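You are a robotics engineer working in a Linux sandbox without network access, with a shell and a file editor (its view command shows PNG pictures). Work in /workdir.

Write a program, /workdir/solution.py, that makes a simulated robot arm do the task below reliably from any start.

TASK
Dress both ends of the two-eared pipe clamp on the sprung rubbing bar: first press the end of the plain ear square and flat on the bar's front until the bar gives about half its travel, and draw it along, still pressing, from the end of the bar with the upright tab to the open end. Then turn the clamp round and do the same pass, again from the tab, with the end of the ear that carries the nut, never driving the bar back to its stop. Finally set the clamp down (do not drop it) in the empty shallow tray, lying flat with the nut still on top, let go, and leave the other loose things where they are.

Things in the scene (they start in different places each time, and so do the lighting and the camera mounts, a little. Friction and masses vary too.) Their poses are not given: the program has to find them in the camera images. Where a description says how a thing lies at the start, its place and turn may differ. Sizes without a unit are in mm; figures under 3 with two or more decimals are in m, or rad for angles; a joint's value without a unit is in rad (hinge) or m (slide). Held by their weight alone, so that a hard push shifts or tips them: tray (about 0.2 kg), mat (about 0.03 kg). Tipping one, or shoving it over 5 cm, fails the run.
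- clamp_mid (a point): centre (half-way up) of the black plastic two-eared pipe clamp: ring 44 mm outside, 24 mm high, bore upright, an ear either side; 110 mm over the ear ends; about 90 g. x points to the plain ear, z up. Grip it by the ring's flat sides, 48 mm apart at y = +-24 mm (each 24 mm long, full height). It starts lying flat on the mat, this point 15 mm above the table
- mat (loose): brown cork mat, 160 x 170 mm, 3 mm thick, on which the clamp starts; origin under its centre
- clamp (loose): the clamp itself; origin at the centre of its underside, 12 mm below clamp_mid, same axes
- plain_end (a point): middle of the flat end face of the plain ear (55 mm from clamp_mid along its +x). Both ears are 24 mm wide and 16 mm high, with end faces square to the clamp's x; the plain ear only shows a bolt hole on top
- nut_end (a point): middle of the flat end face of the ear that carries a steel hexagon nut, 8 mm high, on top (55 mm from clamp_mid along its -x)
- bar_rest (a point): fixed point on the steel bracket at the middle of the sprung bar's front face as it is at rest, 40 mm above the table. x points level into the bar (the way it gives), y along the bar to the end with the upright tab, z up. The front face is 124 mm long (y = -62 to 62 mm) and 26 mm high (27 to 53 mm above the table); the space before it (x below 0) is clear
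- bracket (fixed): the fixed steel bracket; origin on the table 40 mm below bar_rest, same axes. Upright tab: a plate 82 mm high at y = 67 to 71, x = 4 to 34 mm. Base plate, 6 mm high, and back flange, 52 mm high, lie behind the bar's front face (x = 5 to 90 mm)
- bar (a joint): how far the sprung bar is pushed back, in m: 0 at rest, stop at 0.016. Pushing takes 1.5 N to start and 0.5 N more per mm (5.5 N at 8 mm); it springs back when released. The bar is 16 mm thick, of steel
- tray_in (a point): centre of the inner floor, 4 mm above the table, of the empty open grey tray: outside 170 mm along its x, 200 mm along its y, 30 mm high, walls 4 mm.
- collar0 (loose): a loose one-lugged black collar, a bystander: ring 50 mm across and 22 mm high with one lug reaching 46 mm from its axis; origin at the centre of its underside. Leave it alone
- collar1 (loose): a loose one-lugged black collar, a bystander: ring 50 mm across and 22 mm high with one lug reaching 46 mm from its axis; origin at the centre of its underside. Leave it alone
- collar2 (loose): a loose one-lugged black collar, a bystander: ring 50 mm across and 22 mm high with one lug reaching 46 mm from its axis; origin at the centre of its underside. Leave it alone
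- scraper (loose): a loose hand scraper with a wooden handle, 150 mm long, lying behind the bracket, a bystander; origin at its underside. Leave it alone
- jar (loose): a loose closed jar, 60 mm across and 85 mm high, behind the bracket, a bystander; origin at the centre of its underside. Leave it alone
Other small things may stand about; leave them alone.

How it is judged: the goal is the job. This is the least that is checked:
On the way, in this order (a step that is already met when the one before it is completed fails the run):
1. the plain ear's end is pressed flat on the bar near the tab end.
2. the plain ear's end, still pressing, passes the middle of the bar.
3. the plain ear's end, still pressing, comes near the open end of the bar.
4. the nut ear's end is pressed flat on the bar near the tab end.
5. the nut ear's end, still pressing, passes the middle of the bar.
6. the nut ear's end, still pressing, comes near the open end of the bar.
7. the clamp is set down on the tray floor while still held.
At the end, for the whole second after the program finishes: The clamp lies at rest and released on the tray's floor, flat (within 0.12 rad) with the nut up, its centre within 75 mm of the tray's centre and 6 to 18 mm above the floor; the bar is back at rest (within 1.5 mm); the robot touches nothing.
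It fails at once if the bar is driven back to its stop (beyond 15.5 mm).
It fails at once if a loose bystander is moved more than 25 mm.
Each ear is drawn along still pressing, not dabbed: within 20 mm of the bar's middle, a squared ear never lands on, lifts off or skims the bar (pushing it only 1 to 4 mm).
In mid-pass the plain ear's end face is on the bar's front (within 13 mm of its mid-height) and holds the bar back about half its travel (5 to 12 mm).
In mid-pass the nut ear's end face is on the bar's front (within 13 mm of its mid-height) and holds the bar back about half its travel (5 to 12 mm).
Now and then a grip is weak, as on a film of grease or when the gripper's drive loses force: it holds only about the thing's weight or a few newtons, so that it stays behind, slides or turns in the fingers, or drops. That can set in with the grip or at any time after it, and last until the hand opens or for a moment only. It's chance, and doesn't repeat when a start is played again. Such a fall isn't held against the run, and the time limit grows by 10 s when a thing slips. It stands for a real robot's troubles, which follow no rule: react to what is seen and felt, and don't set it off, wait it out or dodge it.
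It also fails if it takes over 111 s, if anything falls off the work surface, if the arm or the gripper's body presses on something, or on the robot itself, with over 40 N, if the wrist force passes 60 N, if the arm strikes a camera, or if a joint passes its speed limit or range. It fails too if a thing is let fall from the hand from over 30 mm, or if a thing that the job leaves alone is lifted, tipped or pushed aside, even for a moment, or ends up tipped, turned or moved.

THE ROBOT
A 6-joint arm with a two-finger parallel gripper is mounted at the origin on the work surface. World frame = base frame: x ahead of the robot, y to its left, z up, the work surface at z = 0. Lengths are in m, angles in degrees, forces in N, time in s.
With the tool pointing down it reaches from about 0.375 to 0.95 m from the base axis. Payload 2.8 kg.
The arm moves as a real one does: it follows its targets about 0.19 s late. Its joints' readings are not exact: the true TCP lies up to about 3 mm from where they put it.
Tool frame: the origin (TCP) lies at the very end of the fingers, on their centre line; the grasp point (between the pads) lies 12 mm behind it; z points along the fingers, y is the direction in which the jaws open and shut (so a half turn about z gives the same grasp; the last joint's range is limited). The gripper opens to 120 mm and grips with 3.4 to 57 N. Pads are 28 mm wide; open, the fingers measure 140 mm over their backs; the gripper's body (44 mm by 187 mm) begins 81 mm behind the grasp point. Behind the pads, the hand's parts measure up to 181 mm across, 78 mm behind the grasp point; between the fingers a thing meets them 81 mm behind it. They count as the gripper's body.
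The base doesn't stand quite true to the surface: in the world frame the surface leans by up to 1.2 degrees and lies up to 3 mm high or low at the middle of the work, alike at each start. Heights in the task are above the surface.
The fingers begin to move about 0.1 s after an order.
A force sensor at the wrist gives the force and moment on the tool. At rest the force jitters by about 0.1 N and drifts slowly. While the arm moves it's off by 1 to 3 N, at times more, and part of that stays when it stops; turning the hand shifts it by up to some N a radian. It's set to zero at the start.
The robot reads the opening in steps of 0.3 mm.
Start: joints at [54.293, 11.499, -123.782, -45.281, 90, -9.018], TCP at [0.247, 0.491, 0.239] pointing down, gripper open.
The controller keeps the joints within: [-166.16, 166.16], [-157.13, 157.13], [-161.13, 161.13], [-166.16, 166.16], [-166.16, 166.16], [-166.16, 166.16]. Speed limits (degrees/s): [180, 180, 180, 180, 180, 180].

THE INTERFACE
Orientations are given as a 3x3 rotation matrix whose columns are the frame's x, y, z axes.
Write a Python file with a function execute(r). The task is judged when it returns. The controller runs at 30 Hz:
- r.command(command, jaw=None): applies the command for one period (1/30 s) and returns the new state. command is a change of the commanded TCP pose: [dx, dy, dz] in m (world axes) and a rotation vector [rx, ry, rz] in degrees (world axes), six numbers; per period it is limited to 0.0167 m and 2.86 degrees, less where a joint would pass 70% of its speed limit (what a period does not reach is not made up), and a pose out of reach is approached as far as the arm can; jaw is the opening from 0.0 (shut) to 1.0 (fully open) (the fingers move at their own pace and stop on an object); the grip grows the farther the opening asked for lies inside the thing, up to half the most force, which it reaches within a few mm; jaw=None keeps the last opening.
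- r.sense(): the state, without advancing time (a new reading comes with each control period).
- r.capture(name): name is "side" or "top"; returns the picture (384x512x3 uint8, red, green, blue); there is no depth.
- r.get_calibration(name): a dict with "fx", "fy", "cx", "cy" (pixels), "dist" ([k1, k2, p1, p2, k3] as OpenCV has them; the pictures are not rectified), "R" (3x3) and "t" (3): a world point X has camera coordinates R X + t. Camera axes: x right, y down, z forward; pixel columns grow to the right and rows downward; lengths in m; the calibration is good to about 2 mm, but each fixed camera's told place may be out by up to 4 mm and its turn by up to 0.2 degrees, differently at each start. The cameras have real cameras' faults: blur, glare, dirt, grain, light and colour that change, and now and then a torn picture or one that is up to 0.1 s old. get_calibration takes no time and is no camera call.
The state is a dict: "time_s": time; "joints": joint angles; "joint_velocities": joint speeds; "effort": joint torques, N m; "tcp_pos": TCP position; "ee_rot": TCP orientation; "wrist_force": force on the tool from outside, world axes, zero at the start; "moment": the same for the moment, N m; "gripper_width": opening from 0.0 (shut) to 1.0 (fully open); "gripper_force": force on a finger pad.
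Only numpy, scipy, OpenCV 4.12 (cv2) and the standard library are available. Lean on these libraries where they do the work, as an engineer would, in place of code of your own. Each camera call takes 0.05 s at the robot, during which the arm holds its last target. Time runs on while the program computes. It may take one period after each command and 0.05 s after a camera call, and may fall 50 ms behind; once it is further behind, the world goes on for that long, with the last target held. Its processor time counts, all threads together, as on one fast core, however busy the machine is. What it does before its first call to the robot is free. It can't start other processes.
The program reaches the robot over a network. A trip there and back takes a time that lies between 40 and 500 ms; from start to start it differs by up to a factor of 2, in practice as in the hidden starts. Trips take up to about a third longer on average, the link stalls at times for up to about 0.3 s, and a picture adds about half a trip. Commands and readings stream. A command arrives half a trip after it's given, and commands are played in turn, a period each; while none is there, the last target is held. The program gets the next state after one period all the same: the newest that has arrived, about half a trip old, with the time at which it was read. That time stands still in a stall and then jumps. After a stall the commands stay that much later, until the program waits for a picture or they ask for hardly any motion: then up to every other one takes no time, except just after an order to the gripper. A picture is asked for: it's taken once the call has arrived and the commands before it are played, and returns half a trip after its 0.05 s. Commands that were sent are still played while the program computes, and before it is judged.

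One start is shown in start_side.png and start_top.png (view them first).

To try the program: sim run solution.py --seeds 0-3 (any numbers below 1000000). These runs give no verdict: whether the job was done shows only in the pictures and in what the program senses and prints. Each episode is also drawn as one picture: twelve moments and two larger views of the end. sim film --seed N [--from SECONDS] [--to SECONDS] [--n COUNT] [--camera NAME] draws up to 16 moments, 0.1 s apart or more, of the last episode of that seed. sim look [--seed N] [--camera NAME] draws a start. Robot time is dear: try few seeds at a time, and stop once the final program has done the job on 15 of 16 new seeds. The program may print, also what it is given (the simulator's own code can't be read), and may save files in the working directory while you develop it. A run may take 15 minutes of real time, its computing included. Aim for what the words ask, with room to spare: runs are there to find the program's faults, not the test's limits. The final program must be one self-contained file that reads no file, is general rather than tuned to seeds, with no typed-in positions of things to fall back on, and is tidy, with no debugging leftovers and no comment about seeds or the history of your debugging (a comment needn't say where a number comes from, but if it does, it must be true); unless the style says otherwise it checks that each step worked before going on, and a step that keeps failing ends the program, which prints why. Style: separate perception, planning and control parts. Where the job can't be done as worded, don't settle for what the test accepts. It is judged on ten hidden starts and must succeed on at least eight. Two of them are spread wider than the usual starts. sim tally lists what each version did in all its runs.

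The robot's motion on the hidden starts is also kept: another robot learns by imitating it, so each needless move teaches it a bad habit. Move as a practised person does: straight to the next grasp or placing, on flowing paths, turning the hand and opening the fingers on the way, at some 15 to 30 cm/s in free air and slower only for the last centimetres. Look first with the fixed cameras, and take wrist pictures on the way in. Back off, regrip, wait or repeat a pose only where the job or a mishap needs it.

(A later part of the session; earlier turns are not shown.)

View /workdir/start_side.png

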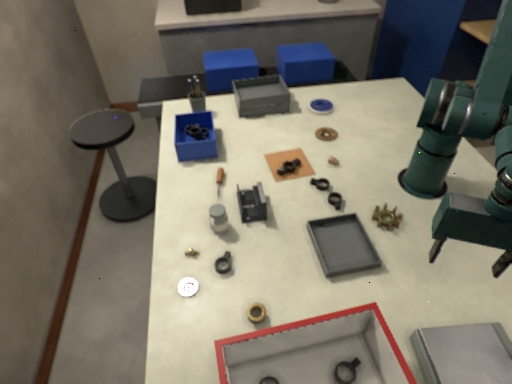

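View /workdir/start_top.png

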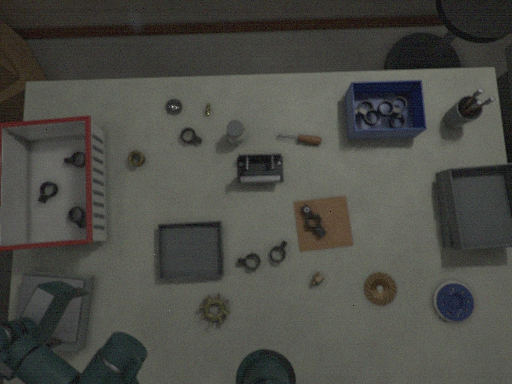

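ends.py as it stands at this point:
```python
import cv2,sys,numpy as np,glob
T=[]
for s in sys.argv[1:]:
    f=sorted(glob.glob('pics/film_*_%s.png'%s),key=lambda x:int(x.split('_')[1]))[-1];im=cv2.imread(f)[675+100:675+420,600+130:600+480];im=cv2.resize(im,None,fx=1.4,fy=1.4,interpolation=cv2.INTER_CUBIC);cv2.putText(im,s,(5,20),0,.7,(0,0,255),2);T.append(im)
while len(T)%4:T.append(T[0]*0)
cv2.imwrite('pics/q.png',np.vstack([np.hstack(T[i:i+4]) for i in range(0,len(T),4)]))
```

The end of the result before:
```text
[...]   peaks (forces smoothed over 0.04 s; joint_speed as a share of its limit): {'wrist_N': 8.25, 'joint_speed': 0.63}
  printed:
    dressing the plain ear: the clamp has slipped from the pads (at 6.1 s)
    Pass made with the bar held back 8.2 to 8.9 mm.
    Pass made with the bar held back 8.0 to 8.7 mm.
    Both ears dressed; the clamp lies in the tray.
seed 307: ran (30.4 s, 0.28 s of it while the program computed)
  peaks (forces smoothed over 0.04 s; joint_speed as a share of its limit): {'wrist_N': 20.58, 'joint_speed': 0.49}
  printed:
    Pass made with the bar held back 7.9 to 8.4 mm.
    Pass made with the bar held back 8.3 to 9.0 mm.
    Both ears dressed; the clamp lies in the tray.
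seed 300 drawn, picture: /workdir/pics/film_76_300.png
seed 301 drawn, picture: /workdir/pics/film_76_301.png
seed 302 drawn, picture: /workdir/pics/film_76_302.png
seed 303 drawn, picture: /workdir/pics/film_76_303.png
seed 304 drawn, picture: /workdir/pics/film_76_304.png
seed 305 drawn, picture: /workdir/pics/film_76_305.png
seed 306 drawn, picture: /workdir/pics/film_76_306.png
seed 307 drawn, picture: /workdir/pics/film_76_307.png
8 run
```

```bash
cd /workdir && sim run solution.py --seeds 308-315 | grep -v drawn; python3 ends.py 300 301 302 303 304 305 306 307 && cp pics/q.png pics/q1.png; python3 ends.py 308 309 310 311 312 313 314 315; sim tally | tail -2
```

View /workdir/pics/film_76_307.png

```text
seed 308: ran (30.85 s, 0.6 s of it while the program computed)
  peaks (forces smoothed over 0.04 s; joint_speed as a share of its limit): {'wrist_N': 7.33, 'joint_speed': 0.64}
  printed:
    Pass made with the bar held back 8.1 to 8.9 mm.
    Pass made with the bar held back 8.2 to 9.1 mm.
    Both ears dressed; the clamp lies in the tray.
seed 309: ran (30.04 s, 0.47 s of it while the program computed)
  peaks (forces smoothed over 0.04 s; joint_speed as a share of its limit): {'wrist_N': 7.13, 'joint_speed': 0.46}
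  printed:
    Pass made with the bar held back 7.9 to 8.9 mm.
    Pass made with the bar held back 8.1 to 8.7 mm.
    Both ears dressed; the clamp lies in the tray.
seed 310: ran (30.22 s, 0.62 s of it while the program computed)
  peaks (forces smoothed over 0.04 s; joint_speed as a share of its limit): {'wrist_N': 6.41, 'joint_speed': 0.59}
  printed:
    Pass made with the bar held back 8.3 to 8.9 mm.
    Pass made with the bar held back 8.4 to 9.1 mm.
    Both ears dressed; the clamp lies in the tray.
seed 311: ran (29.29 s, 0.55 s of it while the program computed)
  peaks (forces smoothed over 0.04 s; joint_speed as a share of its limit): {'wrist_N': 6.31, 'joint_speed': 0.51}
  printed:
    Pass made with the bar held back 8.5 to 9.2 mm.
    Pass made with the bar held back 8.5 to 9.2 mm.
    Both ears dressed; the clamp lies in the tray.
seed 312: ran (31.92 s, 0.57 s of it while the program computed)
  peaks (forces smoothed over 0.04 s; joint_speed as a share of its limit): {'wrist_N': 6.89, 'joint_speed': 0.55}
  printed:
    Pass made with the bar held back 8.0 to 9.6 mm.
    Pass made with the bar held back 8.0 to 9.5 mm.
    Both ears dressed; the clamp lies in the tray.
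seed 313: ran (65.67 s, 0.88 s of it while the program computed)
  peaks (forces smoothed over 0.04 s; joint_speed as a share of its limit): {'wrist_N': 10.87, 'joint_speed': 0.46}
  printed:
    dressing the plain ear: the clamp has shifted in the fingers (at 8.7 s)
    dressing the plain ear: the clamp has shifted in the fingers (at 16.1 s)
    dressing the plain ear: the clamp has shifted in the fingers (at 30.8 s)
    dressing the plain ear: the clamp has shifted in the fingers (at 44.2 s)
    dressing the plain ear: the clamp has shifted in the fingers (at 57.7 s)
    Stopped: dressing the plain ear keeps failing
seed 314: ran (24.17 s, 0.46 s of it while the program computed)
  peaks (forces smoothed over 0.04 s; joint_speed as a share of its limit): {'wrist_N': 9.35, 'joint_speed': 0.46}
  printed:
    Pass made with the bar held back 8.3 to 9.0 mm.
    Pass made with the bar held back 8.7 to 9.4 mm.
    Both ears dressed; the clamp lies in the tray.
seed 315: ran (29.61 s, 0.62 s of it while the program computed)
  peaks (forces smoothed over 0.04 s; joint_speed as a share of its limit): {'wrist_N': 7.7, 'joint_speed': 0.6}
  printed:
    Pass made with the bar held back 7.9 to 9.7 mm.
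    Pass made with the bar held back 8.0 to 9.8 mm.
    Both ears dressed; the clamp lies in the tray.
8 run
version 15, solution.py: 16 runs, on seeds 200-215; peak wrist force 27 N, highest fall 0 mm, largest shift of a thing to be left alone 0 mm
version 16, solution.py as it stands: 19 runs, on seeds 207-209,300-315; peak wrist force 21 N, highest fall 4 mm, largest shift of a thing to be left alone 6 mm
```

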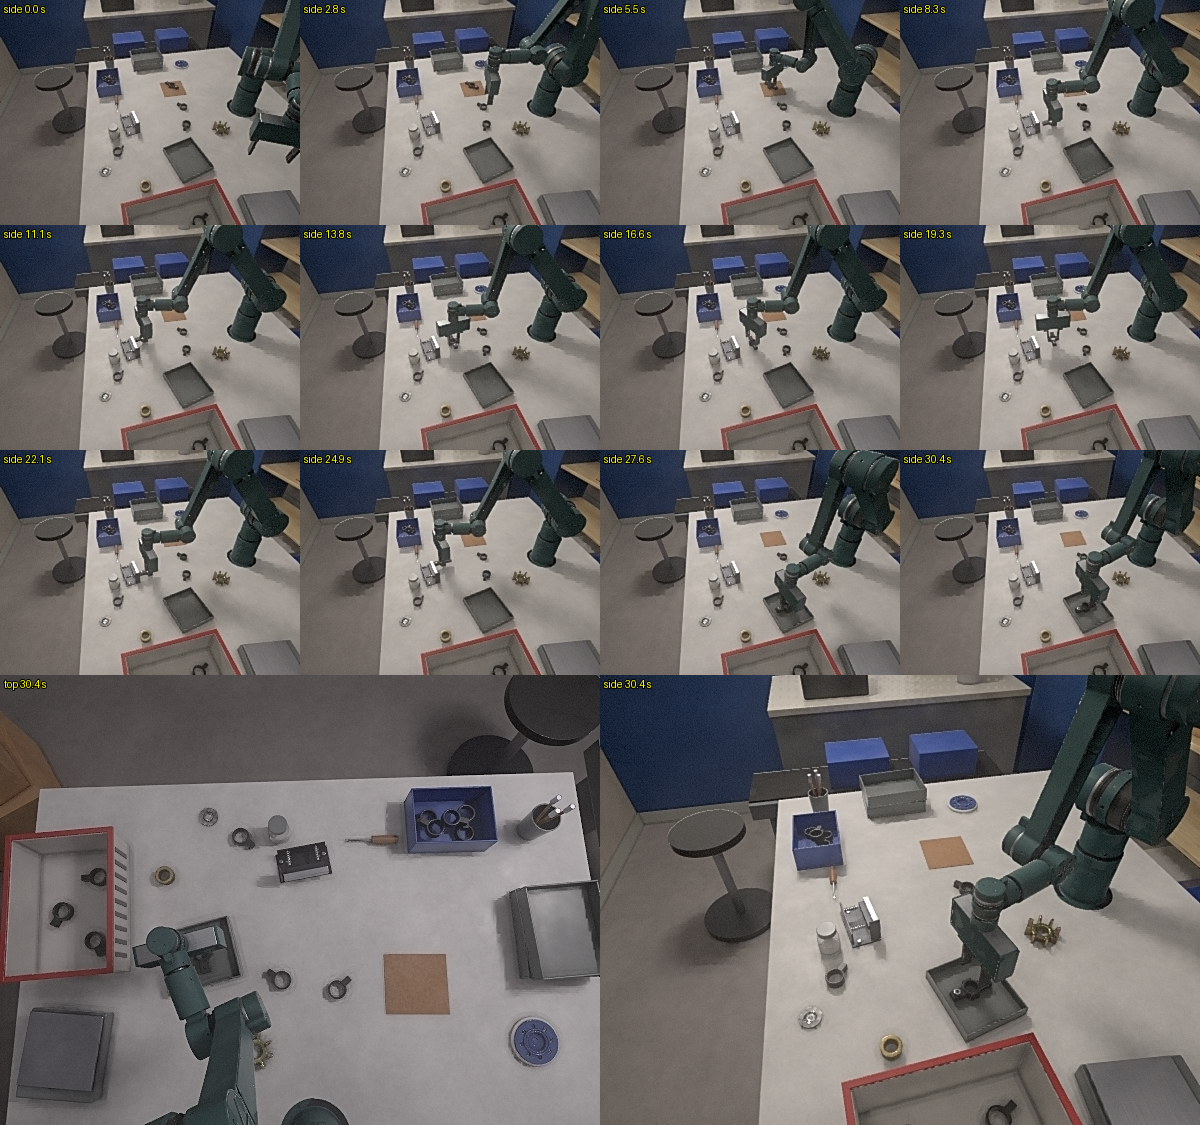

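```bash
cd /workdir && ls pics/film_*_31[3].png pics/film_*_30[056].png; cat perc.py; cat wrapdev.py; sim tally --help | head -20
```

View /workdir/pics/film_77_313.png

View /workdir/pics/film_76_300.png

View /workdir/pics/film_76_306.png

```text
pics/film_76_300.png
pics/film_76_305.png
pics/film_76_306.png
pics/film_84_313.png
# ----------------------------------------------------------------------------------
# Perception
# ----------------------------------------------------------------------------------

def box(x0, x1, y0, y1, z0, z1):
    """The corners of a box.  The sizes of this and the other shapes are given in mm."""
    return np.array([(x, y, z) for x in (x0, x1) for y in (y0, y1) for z in (z0, z1)]) * MM


def sector(x, y, radii, angles, z0, z1):
    return np.array([(x + r * np.cos(a), y + r * np.sin(a), z)
                     for r in radii for a in angles for z in (z0, z1)]) * MM


def disc(x, y, radius, z0, z1):
    return sector(x, y, [radius], np.arange(10) * 36 * DEG, z0, z1)


class Model:
    """A thing as groups of convex parts, painted in turn.  A group has one colour; its
    `shade` is a rough brightness (background = 1) that serves the coarse search."""

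    def __init__(self, convincing, *groups):
        self.convincing = convincing  # a fit this good ends the search
        self.shades = np.array([1.0] + [shade for shade, _ in groups], np.float32)
        parts = [(k + 1, part) for k, (_, group) in enumerate(groups) for part in group]
        self.labels = [label for label, _ in parts]
        self.points = np.vstack([part for _, part in parts])
        self.cuts = np.cumsum([len(part) for _, part in parts])[:-1]

    def cover(self, pixels, shape, fine=4):
        """The share of each pixel that each group covers, given the points' pixels."""
        rows, cols = shape
        canvas = np.zeros((rows * fine, cols * fine), np.uint8)
        fixed = np.round(((pixels + 0.5) * fine - 0.5) * 16).astype(np.int32)
        for label, part in zip(self.labels, np.split(fixed, self.cuts)):
            cv2.fillConvexPoly(canvas, cv2.convexHull(part), label, shift=4)
        return np.dstack([cv2.resize(cv2.inRange(canvas, k, k), (cols, rows), interpolation=cv2.INTER_AREA)
                          for k in range(len(self.shades))]).astype(np.float32) / 255


CLAMP_GROUPS = (  # origin under the ring's centre, x to the plain ear
    (0.35, [sector(0, 0, (17, 22), np.array([a, a + 15, a + 30]) * DEG, 0, 24) for a in range(0, 360, 30)]
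     + [box(-12, 12, 18, 24, 0, 24), box(-12, 12, -24, -18, 0, 24),
        box(19, 55, -12, 12, 4, 20), box(-55, -19, -12, 12, 4, 20)]),
    (1.0, [disc(-40, 0, 8.5, 24, 28)]))
CLAMP = Model(0.4, *CLAMP_GROUPS)

HELD_CLAMP = Model(  # between the fingers, as seen from the hand's +y side; origin at the TCP
    0.5,
    (0.3, [np.vstack([box(-13, 13, -31, -24, 2, 2), box(-14.5, 14.5, -35.5, -24, 97, 97)])]),
    *CLAMP_GROUPS,
    (0.3, [np.vstack([box(-13, 13, 24, 31, 2, 2), box(-14.5, 14.5, 24, 35.5, 97, 97)])]),
    (0.3, [np.vstack([box(-13, 13, 31, 31, 2, 2), box(-14.5, 14.5, 35.5, 35.5, 97, 97)])]),
    (0.5, [box(-21, 21, -87, 87, 97, 179.5)]),
    (0.5, [box(-21, 21, 87, 87, 97, 179.5)]),
    (0.8, [box(-21, 21, -87, 87, 179.5, 179.5)]))

BRACKET = Model(  # origin under the middle of the bar's front, x into the bar
    0.55,
    (0.2, [box(5.5, 89, -74, 74, 0, 6)]),
    (0.5, [disc(65.5, y, 5.3, 6, 9) for y in (-62, 62)]),
    (0.5, [box(29, 79, y - 3, y + 3, 37, 43) for y in (-40, 40)]),
    (0.2, [box(83, 85.5, -67.5, 67.5, 6, 52)]),
    (0.25, [box(16, 33.5, -50, 50, 23.5, 47)]),
    (0.6, [box(0, 16, -62, 62, 27, 53)]),
    (0.8, [box(0, 16, -62, 62, 53, 53)]),
    (0.2, [box(4, 34, 67, 71, 0, 82)]))

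TRAY_WALLS = [(-85, -81, -100, 100), (81, 85, -100, 100), (-85, 85, -100, -96), (-85, 85, 96, 100)]
TRAY = Model(  # origin under its centre
    0.25,
    (0.5, [box(-85, 85, -100, 100, 0, 4)]),
    *[(0.35, [box(*wall, 0, 30)]) for wall in TRAY_WALLS],
    (0.5, [box(*wall, 30, 30) for wall in TRAY_WALLS]))

MAT_HEIGHT = 3 * MM
GRIP_HEIGHT = 3 * MM  # of the fingertips above the held clamp's underside
TRAY_FLOOR = 4 * MM
NUT_CONTRAST = 10  # grey levels by which a nut at least outshines its ear
WORK_AREA = (0.22, 0.88, -0.54, 0.46)  # x0, x1, y0, y1


class Camera:
    """A fixed camera's geometry in the table frame."""

    def __init__(self, calibration):
        c = calibration
        self.matrix = np.array([[c["fx"], 0, c["cx"]], [0, c["fy"], c["cy"]], [0, 0, 1.0]])
        self.distortion = np.asarray(c["dist"], float)
        rotation = np.asarray(c["R"]) @ SURFACE_TILT
        self.rvec = cv2.Rodrigues(rotation)[0]
        self.tvec = np.asarray(c["R"]) @ SURFACE_ORIGIN + c["t"]
        self.centre = -rotation.T @ self.tvec

    def project(self, points):
        return cv2.projectPoints(points, self.rvec, self.tvec, self.matrix, self.distortion)[0][:, 0]

    def onto_table(self, points):
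        """Where the lines of sight through the points meet the table."""
        rays = points - self.centre
        return (self.centre - rays * (self.centre[2] / rays[..., 2:]))[..., :2]

    def plan_view(self, picture, corner, shape, step):
        """The picture laid on the table: columns run along x and rows along y from `corner`."""
        quad = np.array([(0, 0), (1, 0), (1, 1), (0, 1)], np.float32) * np.float32(shape[::-1])
        pixels = self.project(np.c_[corner + quad * step, np.zeros(4)])
        warp = cv2.getPerspectiveTransform(pixels.astype(np.float32), quad)
        return cv2.warpPerspective(picture, warp, shape[::-1], borderMode=cv2.BORDER_REPLICATE)


def develop(picture):
    """The picture as floats, rid of stuck pixels."""
    median = cv2.medianBlur(picture, 3)
    stuck = cv2.absdiff(picture, median).max(axis=2) > 110
    return np.where(stuck[..., None], median, picture).astype(np.float32)


def search(camera, grey, model, region, yaws, step, taken):
    """The three best matches of a model within region = (x0, x1, y0, y1), as rough poses,
    leaving out the circles (x, y, radius) that are `taken` by other things."""
    x0, x1, y0, y1 = region
    middle = np.array([(x0 + x1) / 2, (y0 + y1) / 2])
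    half = int((np.hypot(*model.points.T[:2]).max() + 15 * MM) / step)
    shape = (int((y1 - y0) / step) + 2 * half + 1, int((x1 - x0) / step) + 2 * half + 1)
    view = camera.plan_view(grey, np.array([x0, y0]) - half * step, shape, step)
    scores = []
    for yaw in yaws:
        outline = camera.onto_table(to_table((*middle, 0.0, yaw), model.points))
        template = model.cover((outline - middle) / step + half, (2 * half + 1,) * 2, 2) @ model.shades
        scores.append(cv2.matchTemplate(view, template, cv2.TM_CCOEFF_NORMED))
    score, best = np.max(scores, axis=0), np.argmax(scores, axis=0)
    for x, y, radius in taken:
        cv2.circle(score, (int((x - x0) / step), int((y - y0) / step)), int(radius / step), -1.0, -1)
    poses = []
    for _ in range(3):
        col, row = cv2.minMaxLoc(score)[3]
        poses.append(Pose(x0 + col * step, y0 + row * step, 0.0, yaws[best[row, col]]))
        cv2.circle(score, (col, row), half // 2, -1.0, -1)
    return poses


def edges(image, blur):
    """Band-pass filter: keeps outlines, drops shading and grain."""
    return cv2.GaussianBlur(image, (0, 0), blur) - cv2.GaussianBlur(image, (0, 0), 2.2)


class Patch:
    """The part of a picture round some convex solids, for comparing with drawings of a model."""

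    def __init__(self, camera, picture, model, *solids):
        self.camera, self.model = camera, model
        pixels = camera.project(np.vstack(solids))
        size = np.array(picture.shape[1::-1])
        self.low = np.clip(pixels.min(axis=0).astype(int) - 7, 0, size - 12)
        high = np.clip(pixels.max(axis=0).astype(int) + 9, self.low + 12, size)
        crop = picture[self.low[1]:high[1], self.low[0]:high[0]]
        self.shape = crop.shape[:2]
        inside = np.zeros(self.shape, np.uint8)
        for solid in solids:
            cv2.fillConvexPoly(inside, cv2.convexHull(np.round(camera.project(solid) - self.low).astype(np.int32)), 1)
        self.near = cv2.dilate(inside, np.ones((7, 7))) > 0
        self.seen = edges(crop, 0.5)[self.near]

    def misfit(self, points):
        """What is left of the outlines once the drawing, in its best colours, is taken away."""
        cover = self.model.cover(self.camera.project(points) - self.low, self.shape)
        drawn = edges(cover, 0.85)[self.near][:, 1:]
        colours = np.linalg.solve(drawn.T @ drawn + 1e-3 * np.eye(drawn.shape[1]), drawn.T @ self.seen)
        return self.seen - drawn @ colours

    def refine(self, place, values, nudges):
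        """Gauss-Newton on the arguments of `place`, which gives the model's points.
        Returns them and the share of the outlines that the drawing then explains."""
        values, nudges = np.array(values, float), np.diag(nudges)
        for _ in range(10):
            residual = self.misfit(place(*values))
            # The colour in which most is unexplained, that of the shadows, counts least.
            spread = residual.T @ residual
            weights = np.linalg.cholesky(np.linalg.inv(spread + (0.01 * np.trace(spread) + 1e-6) * np.eye(3)))
            slopes = [((self.misfit(place(*(values + n))) - self.misfit(place(*(values - n)))) @ weights).ravel() / 2
                      for n in nudges]
            change = np.linalg.lstsq(np.transpose(slopes), -(residual @ weights).ravel(), rcond=None)[0]
            values += 1.3 * np.clip(change, -3, 3) @ nudges
            if np.abs(change).max() < 0.1:
                break
        return values, 1 - np.sum(self.misfit(place(*values)) ** 2) / (np.sum(self.seen ** 2) + 1e-9)


def fit(camera, picture, model, pose):
    """Refine the pose of a thing that lies flat: (pose, quality)."""
    def place(x, y, yaw):
        return to_table((x, y, pose.z, yaw), model.points)

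    values = (pose.x, pose.y, pose.yaw)
    patch = Patch(camera, picture, model, place(*values))
    (x, y, yaw), quality = patch.refine(place, values, [1 * MM, 1 * MM, 1 * DEG])
    return Pose(x, y, pose.z, wrap(yaw)), quality


def quality_of(match):
    return match[1]


def locate(camera, picture, grey, model, region, yaws, step, z=0.0, taken=()):
    """Search, refine the likeliest matches, and return the best (pose, quality)."""
    found = []
    for rough in search(camera, grey, model, region, yaws * DEG, step, taken):
        found.append(fit(camera, picture, model, rough._replace(z=z)))
        if found[-1][1] > model.convincing:
            break
    return max(found, key=quality_of)


def find_mat(camera, picture):
    """The middle of the reddest patch of the mat's size."""
    x0, x1, y0, y1 = WORK_AREA
    step = 5 * MM
    view = camera.plan_view(cv2.blur(picture, (3, 3)), np.array([x0, y0]),
                            (int((y1 - y0) / step), int((x1 - x0) / step)), step)
    redness = (view[..., 0] - view[..., 2]) / (view.sum(axis=2) + 1)
    redness = np.clip(redness - np.median(redness), 0, 0.25)
    col, row = cv2.minMaxLoc(cv2.blur(redness, (30, 30)) - cv2.blur(redness, (70, 70)))[3]
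    return x0 + col * step, y0 + row * step


def nut_contrast(camera, picture, pose):
    """How much brighter than its ear the place is where the nut should be."""
    def brightness(points):
        pixels = camera.project(to_table(pose, points)).astype(np.float32)[None]
        return cv2.remap(picture, pixels, None, cv2.INTER_LINEAR)[..., 1:].mean()

    return brightness(disc(-40, 0, 5.5, 26, 26)) - brightness(box(-52, -26, -7, 7, 20, 20))


def find_clamp(camera, picture, near, reach, z, backdrop=None):
    """The clamp within `reach` of a place, its nut end told from its plain end.  Dividing by a
    backdrop, if given, rids the picture of everything that has stayed where it was."""
    view = picture
    if backdrop is not None:
        change = (picture + 8) / (backdrop + 8)
        view = 100 * np.minimum(change / np.median(change[::4, ::4], axis=(0, 1)), 1.6).astype(np.float32)
    region = (near[0] - reach, near[0] + reach, near[1] - reach, near[1] + reach)
    # In this mix of colours, capped at the ground's level, the clamp stands out and the mat's edge does not.
    grey = view[..., 0] - 0.5 * view[..., 2]
    ground = np.percentile(camera.plan_view(grey, np.array(near[:2]) - 0.06, (24, 24), 5 * MM), 60)
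    pose, quality = locate(camera, view, np.minimum(grey, np.float32(ground)), CLAMP, region,
                           np.arange(0, 360, 10), 3 * MM, z)
    if quality < 0.25:  # a shadow may have drawn the match aside
        starts = [Pose(*to_table(pose, (0, shift * MM, 0)), pose.yaw + spin * DEG)
                  for shift in (-10, 10) for spin in (-10, 10, 170, 190)]
        pose, quality = max([(pose, quality)] + [fit(camera, view, CLAMP, start) for start in starts], key=quality_of)
    other = pose._replace(yaw=pose.yaw + np.pi)
    if nut_contrast(camera, picture, other) > nut_contrast(camera, picture, pose):
        return fit(camera, view, CLAMP, other)
    return pose, quality


def without_clamp(camera, picture, pose):
    """The picture with the clamp and its shadow painted out."""
    outline = camera.project(to_table(pose, box(-62, 62, -32, 32, 0, 28)))
    mask = cv2.fillConvexPoly(np.zeros(picture.shape[:2], np.uint8), cv2.convexHull(np.int32(outline + 0.5)), 1)
    return cv2.inpaint(picture.astype(np.uint8), mask, 3, cv2.INPAINT_NS).astype(np.float32)


def find_bracket(camera, picture):
    return locate(camera, picture, picture.mean(axis=2), BRACKET, (0.42, 0.88, -0.35, 0.35),
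                  np.arange(-42, 43, 6), 4 * MM)


def find_tray(camera, picture, taken):
    pose, _ = locate(camera, picture, picture.max(axis=2), TRAY, (0.25, 0.75, -0.52, 0.42),
                     np.arange(-90, 90, 6), 6 * MM, taken=taken)
    # A wall's rim is easily taken for its foot or its shadow: scan along both axes.
    patch = Patch(camera, picture, TRAY, to_table(pose, box(-105, 105, -120, 120, 0, 30)))
    for axis in np.eye(3)[:2]:
        shifted = [Pose(*to_table(pose, shift * MM * axis), pose.yaw) for shift in range(-24, 25, 3)]
        pose = min(shifted, key=lambda p: np.sum(patch.misfit(to_table(p, TRAY.points)) ** 2))
    return fit(camera, picture, TRAY, pose)


def fit_held(camera, picture, hand, reverse):
    """Fit the hand and the clamp in it: the hand's x and y offsets from where it is said to
    be, the clamp's slide along the hand's x, its drop and its tilt; and the fit's quality."""
    middle = np.array([0.0, 0.0, 12 * MM])
    clamp = (CLAMP.points - middle) @ turn(np.pi * reverse)
    first = HELD_CLAMP.cuts[0]

    def place(x, y, slide, drop, tilt):
        points = HELD_CLAMP.points.copy()
        points[first:first + len(clamp)] = (Rotation.from_euler("y", tilt).apply(clamp) + middle
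                                            + (slide, 0, -GRIP_HEIGHT - drop))
        return to_table(hand, points + (x, y, 0))

    # The top edge of the gripper's body fixes the hand where the fingertip is hard to see.
    solids = box(-58, 58, -14, 14, -12, 25), box(-14, 14, -34, 34, -5, 45), box(-24, 24, 75, 90, 97, 183)
    patch = Patch(camera, picture, HELD_CLAMP, *[to_table(hand, solid) for solid in solids])
    values = np.zeros(5)
    offsets = [(x * MM, y * MM, 0, 0, 0) for x in (-4, 0, 4) for y in (-7, -3, 1, 5, 9)]
    seats = [(0, 0, slide * MM, drop * MM, tilt * DEG)
             for slide, drop in ((0, 0), (-7, 0), (7, 0), (0, 8)) for tilt in (0, -12, 12, -28, 28)]
    for options in (offsets, seats):
        values = min(values + options, key=lambda v: np.sum(patch.misfit(place(*v)) ** 2))
    values, quality = patch.refine(place, values, [1 * MM, 1.5 * MM, 1 * MM, 1.5 * MM, 1.5 * DEG])
    print("DBG held", (values / [MM, MM, MM, MM, DEG]).round(1), round(quality, 2))
    return values, quality


def free_room(camera, picture):
    """A function giving a table point's distance from the nearest outline of anything."""
    x0, x1, y0, y1 = WORK_AREA
    step = 3 * MM
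    view = camera.plan_view(np.log(cv2.GaussianBlur(picture, (0, 0), 1.0) + 10), np.array([x0, y0]),
                            (int((y1 - y0) / step), int((x1 - x0) / step)), step)
    contrast = np.abs(view - cv2.GaussianBlur(view, (0, 0), 4)).max(axis=2)
    bare = cv2.dilate((contrast < 0.09).astype(np.uint8), np.ones((2, 2)))
    bare[[0, -1]] = bare[:, [0, -1]] = 0
    clearance = cv2.distanceTransform(bare, cv2.DIST_L2, 5) * step

    def room(points):
        cells = np.clip(np.round((points[:, :2] - (x0, y0)) / step).astype(int), 0, np.array(bare.shape[::-1]) - 1)
        return clearance[cells[:, 1], cells[:, 0]]
    return room


Scene = namedtuple("Scene", "bracket tray mat clamp room")
# How the clamp sits in the hand, and how far the hand is off its mark before the bar.
Seat = namedtuple("Seat", "slide drop tilt off_x off_y")


class Eyes:
    """Takes pictures and says where things are."""

    def __init__(self, robot):
        self.robot = robot
        self.top = Camera(robot.get_calibration("top"))
        self.side = Camera(robot.get_calibration("side"))
        self.backdrop = None  # the first top picture without the clamp
        self.top_shift = None  # from a place in the top view to the two cameras' average
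        self.side_bias = None  # the side camera's idea of the bracket's place, in the bracket's frame

    def take(self, name):
        return develop(self.robot.capture(name))

    def blend(self, side_picture, model, pose):
        """Average a top-view place with the side view's, as the cameras err independently.
        Also returns the side view's own place, or None if it is unclear."""
        second, quality = fit(self.side, side_picture, model, pose)
        if quality < 0.3 or distance(second, pose) > 16 * MM:
            return pose, None
        return pose._replace(x=0.5 * (pose.x + second.x), y=0.6 * pose.y + 0.4 * second.y), second

    def survey(self):
        for attempt in range(4):
            top, side = self.take("top"), self.take("side")
            mat = find_mat(self.side, side) if attempt % 2 else find_mat(self.top, top)
            clamp, clamp_quality = find_clamp(self.top, top, mat, 70 * MM, MAT_HEIGHT)
            bracket, bracket_quality = find_bracket(self.top, top)
            tray, tray_quality = find_tray(self.top, top, [(*mat, 0.1), (*bracket[:2], 0.1)])
            tray, tray_quality = max((tray, tray_quality), fit(self.side, side, TRAY, tray), key=quality_of)
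            print("DBG q", np.round([clamp_quality, bracket_quality, tray_quality, nut_contrast(self.top, top, clamp), nut_contrast(self.top, top, clamp._replace(yaw=clamp.yaw+np.pi))], 2))
            nut_seen = nut_contrast(self.top, top, clamp) > NUT_CONTRAST
            if nut_seen and clamp_quality > 0.15 and bracket_quality > 0.45 and tray_quality > 0.2:
                self.backdrop = without_clamp(self.top, top, clamp)
                from_top, (bracket, from_side) = bracket, self.blend(side, BRACKET, bracket)
                self.top_shift = np.subtract(bracket[:2], from_top[:2])
                if from_side is not None:
                    self.side_bias = to_local(bracket, from_side[:3])[:2]
                return Scene(bracket, tray, mat, self.blend(side, CLAMP, clamp)[0], free_room(self.top, top))
        raise Failure("cannot make out the clamp, the bracket and the tray")

    def seek_clamp(self, near):
        """The clamp, nut up, somewhere about a place."""
        for reach in (0.08, 0.12, 0.2, 0.2):
            picture = self.take("top")
            pose, quality = find_clamp(self.top, picture, near, reach, 0.0, self.backdrop)
            print("DBG seek", np.round(pose, 3), round(quality, 2), nut_contrast(self.top, picture, pose), nut_contrast(self.top, picture, pose._replace(yaw=pose.yaw+np.pi)))
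            if quality > 0.15 and nut_contrast(self.top, picture, pose) > NUT_CONTRAST:
                return pose._replace(x=pose.x + self.top_shift[0], y=pose.y + self.top_shift[1])
        raise Failure("cannot see the clamp lying with its nut up")

    def seat(self, hand, nut_first):
        """The clamp's seat in the hand, which stands before the bar and faces it; None if unclear."""
        for _ in range(2):
            values, quality = fit_held(self.side, self.take("side"), hand, nut_first)
            if quality > 0.4:
                off = (0.0, 0.0) if self.side_bias is None else np.clip(values[:2] - self.side_bias, -7 * MM, 7 * MM)
                return Seat(*values[2:], *off)
        return None



_ex=execute
def execute(r):
    import pickle,os,time
    L=[];P=[];cmd=np.zeros(3)
    class W:
        def __getattr__(s,n): return getattr(r,n)
        def command(s,c,jaw=None):
            cmd[:]+=c[:3];st=r.command(c,jaw);L.append(dict(st,cp=cmd+START_TARGET,jaw=jaw,c=np.array(c)))
            if st["time_s"]>105: raise Failure("dev timeout")
            return st
        def capture(s,n):
            im=r.capture(n);P.append((n,im,r.sense(),len(L)));return im
    try: _ex(W())
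    finally:
        os.makedirs('/workdir/logs',exist_ok=True);k=len(os.listdir('/workdir/logs'))
        pickle.dump(dict(L=L,P=P,cal={n:r.get_calibration(n) for n in('top','side')}),open('/workdir/logs/%03d.pkl'%k,'wb'));print('log',k)
usage: sim tally [-h] [program]

positional arguments:
  program

options:
  -h, --help  show this help message and exit
```

```text
The path /workdir/pics/film_77_313.png does not exist. Please provide a valid path.
```

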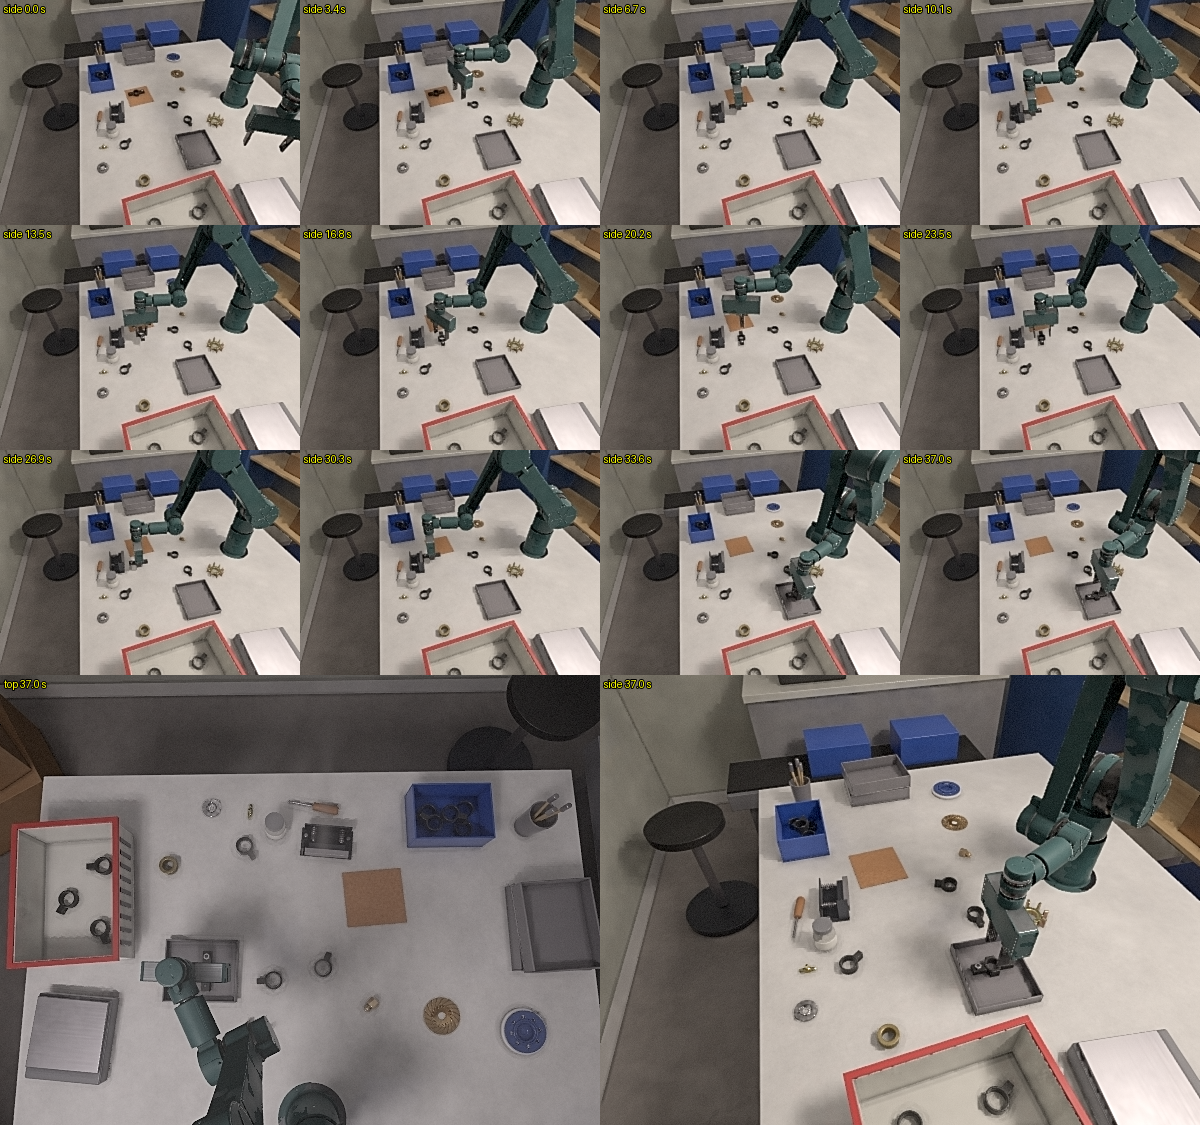

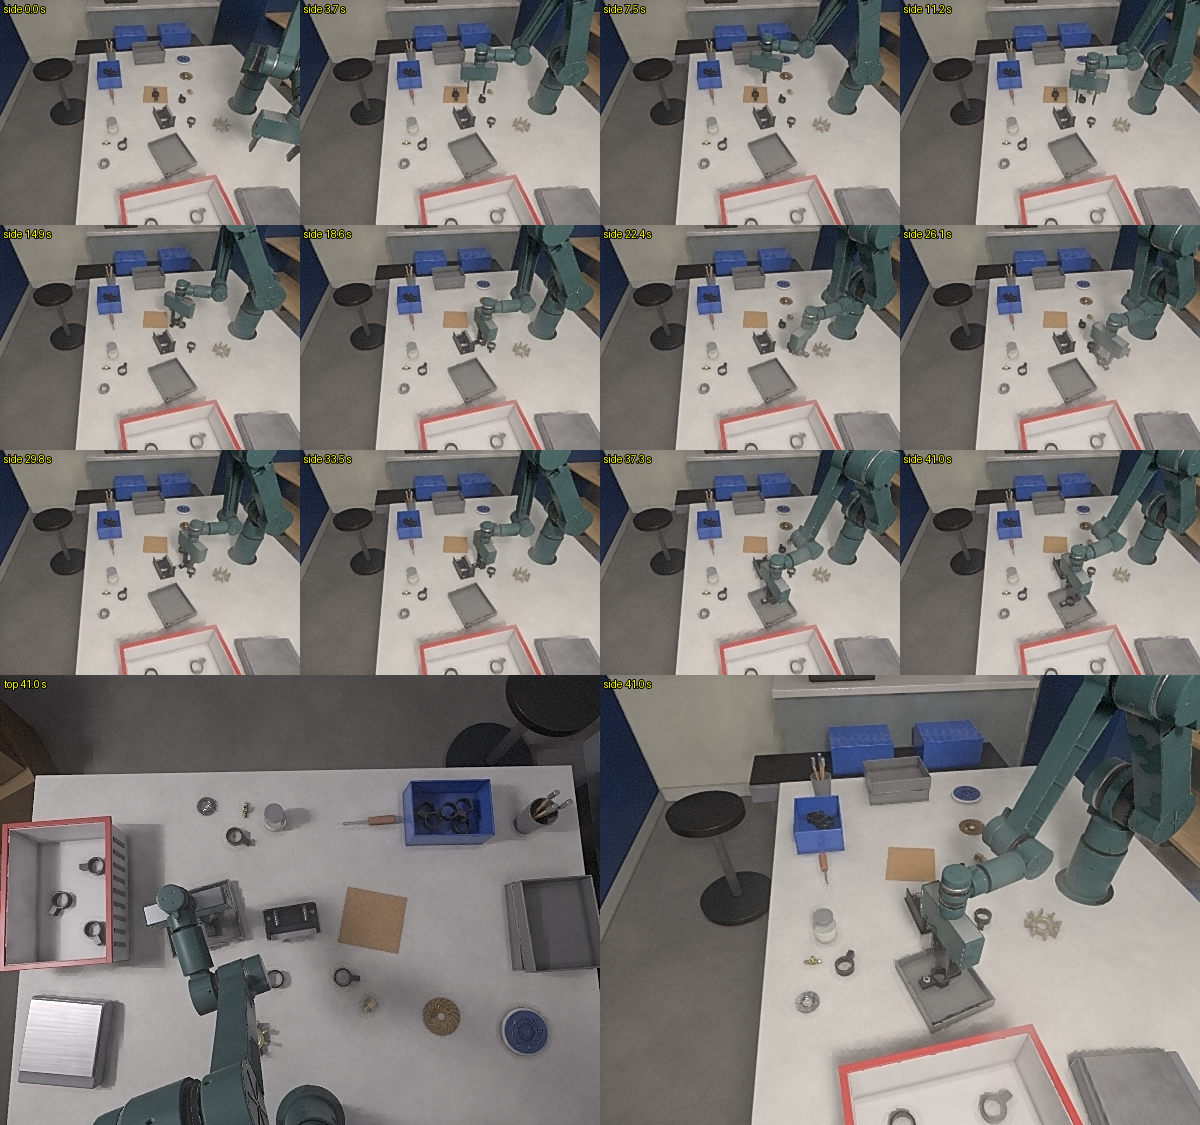

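View /workdir/pics/film_84_313.png

```bash
cd /workdir && sim film --help | head -20; sim film --seed 306 --n 2 --camera top; ls -t pics | head -3; python3 -c "
import cv2,glob,os
f=max(glob.glob('pics/*.png'),key=os.path.getmtime);print(f,cv2.imread(f).shape)"; cat ends.py t14.py
```

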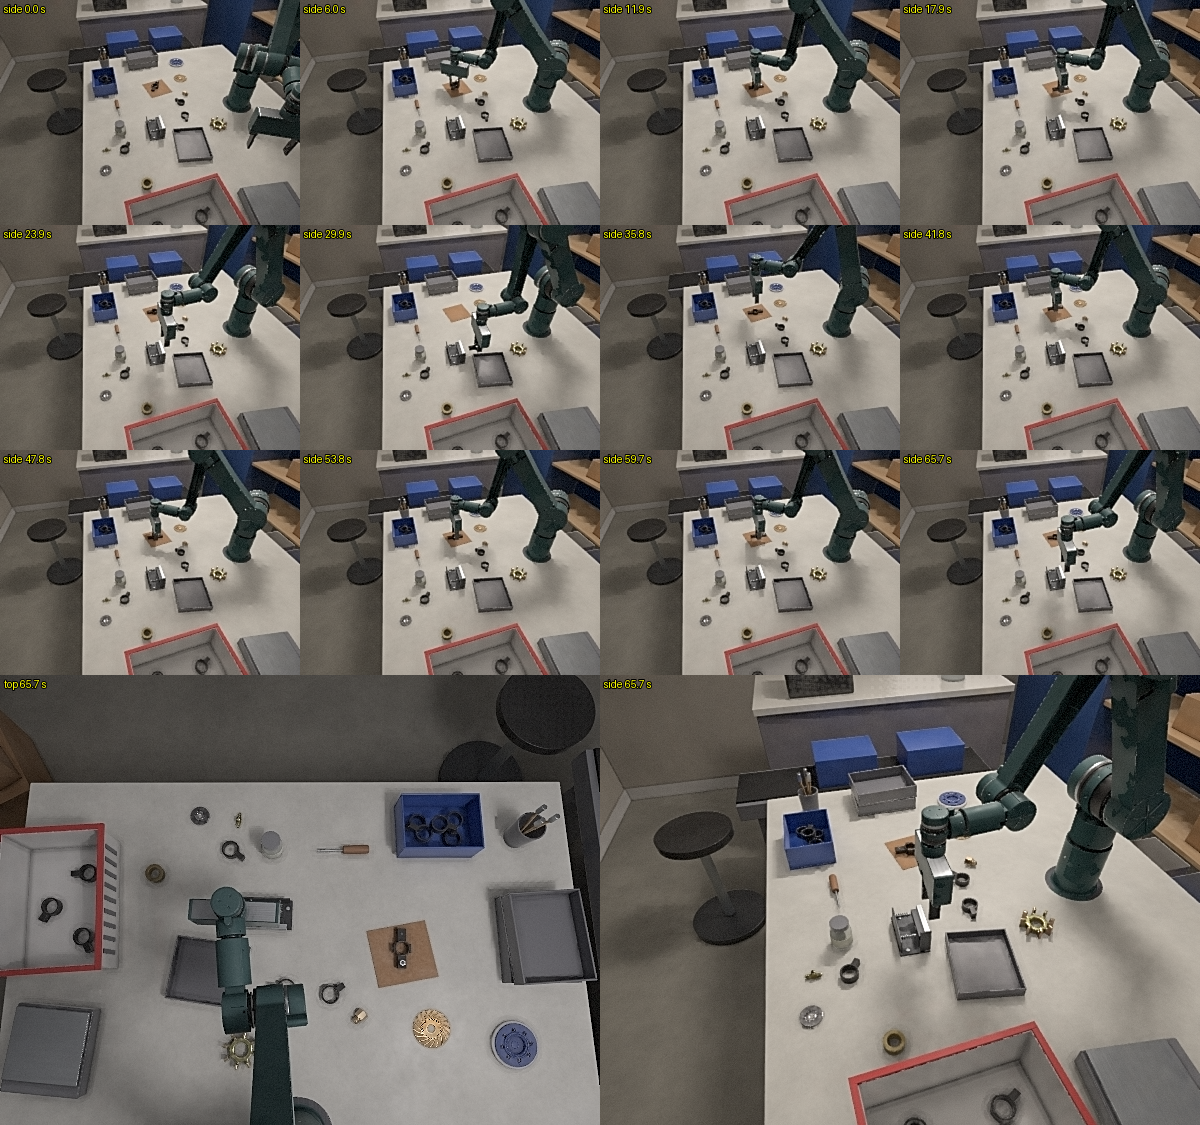

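```text
usage: sim film [-h] [--seed SEED] [--from START] [--to STOP] [--n N]
                [--camera CAMERA]

options:
  -h, --help       show this help message and exit
  --seed SEED
  --from START
  --to STOP
  --n N
  --camera CAMERA
picture: /workdir/pics/part_4_306.png
part_4_306.png
q.png
q1.png
pics/part_4_306.png (450, 1200, 3)
import cv2,sys,numpy as np,glob
T=[]
for s in sys.argv[1:]:
    f=sorted(glob.glob('pics/film_*_%s.png'%s),key=lambda x:int(x.split('_')[1]))[-1];im=cv2.imread(f)[675+100:675+420,600+130:600+480];im=cv2.resize(im,None,fx=1.4,fy=1.4,interpolation=cv2.INTER_CUBIC);cv2.putText(im,s,(5,20),0,.7,(0,0,255),2);T.append(im)
while len(T)%4:T.append(T[0]*0)
cv2.imwrite('pics/q.png',np.vstack([np.hstack(T[i:i+4]) for i in range(0,len(T),4)]))
exec(open('t12.py').read().split("if __name__")[0])
from multiprocessing import Pool
def job(k):
    o=[]
    for s in samples([k]):
        w,q=fit_held(s['cam'],s['pic'],s['h'],s['rev']);o.append((s['nm'],s['rev'],(w/[MM,MM,MM,MM,DEG]).round(1),round(q,2),draw(s,w)))
    return o
with Pool(4) as p: R=sum(p.map(job,[0,2,6,7,8,9,10,11,12,13,14,15,16,17,18,20,21]),[])
for r in R:print(*r[:4])
A=np.array([r[2] for r in R]);print(np.median(A,0),A.std(0))
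sheet([r[4] for r in R[-16:]],'pics/q.png')
```

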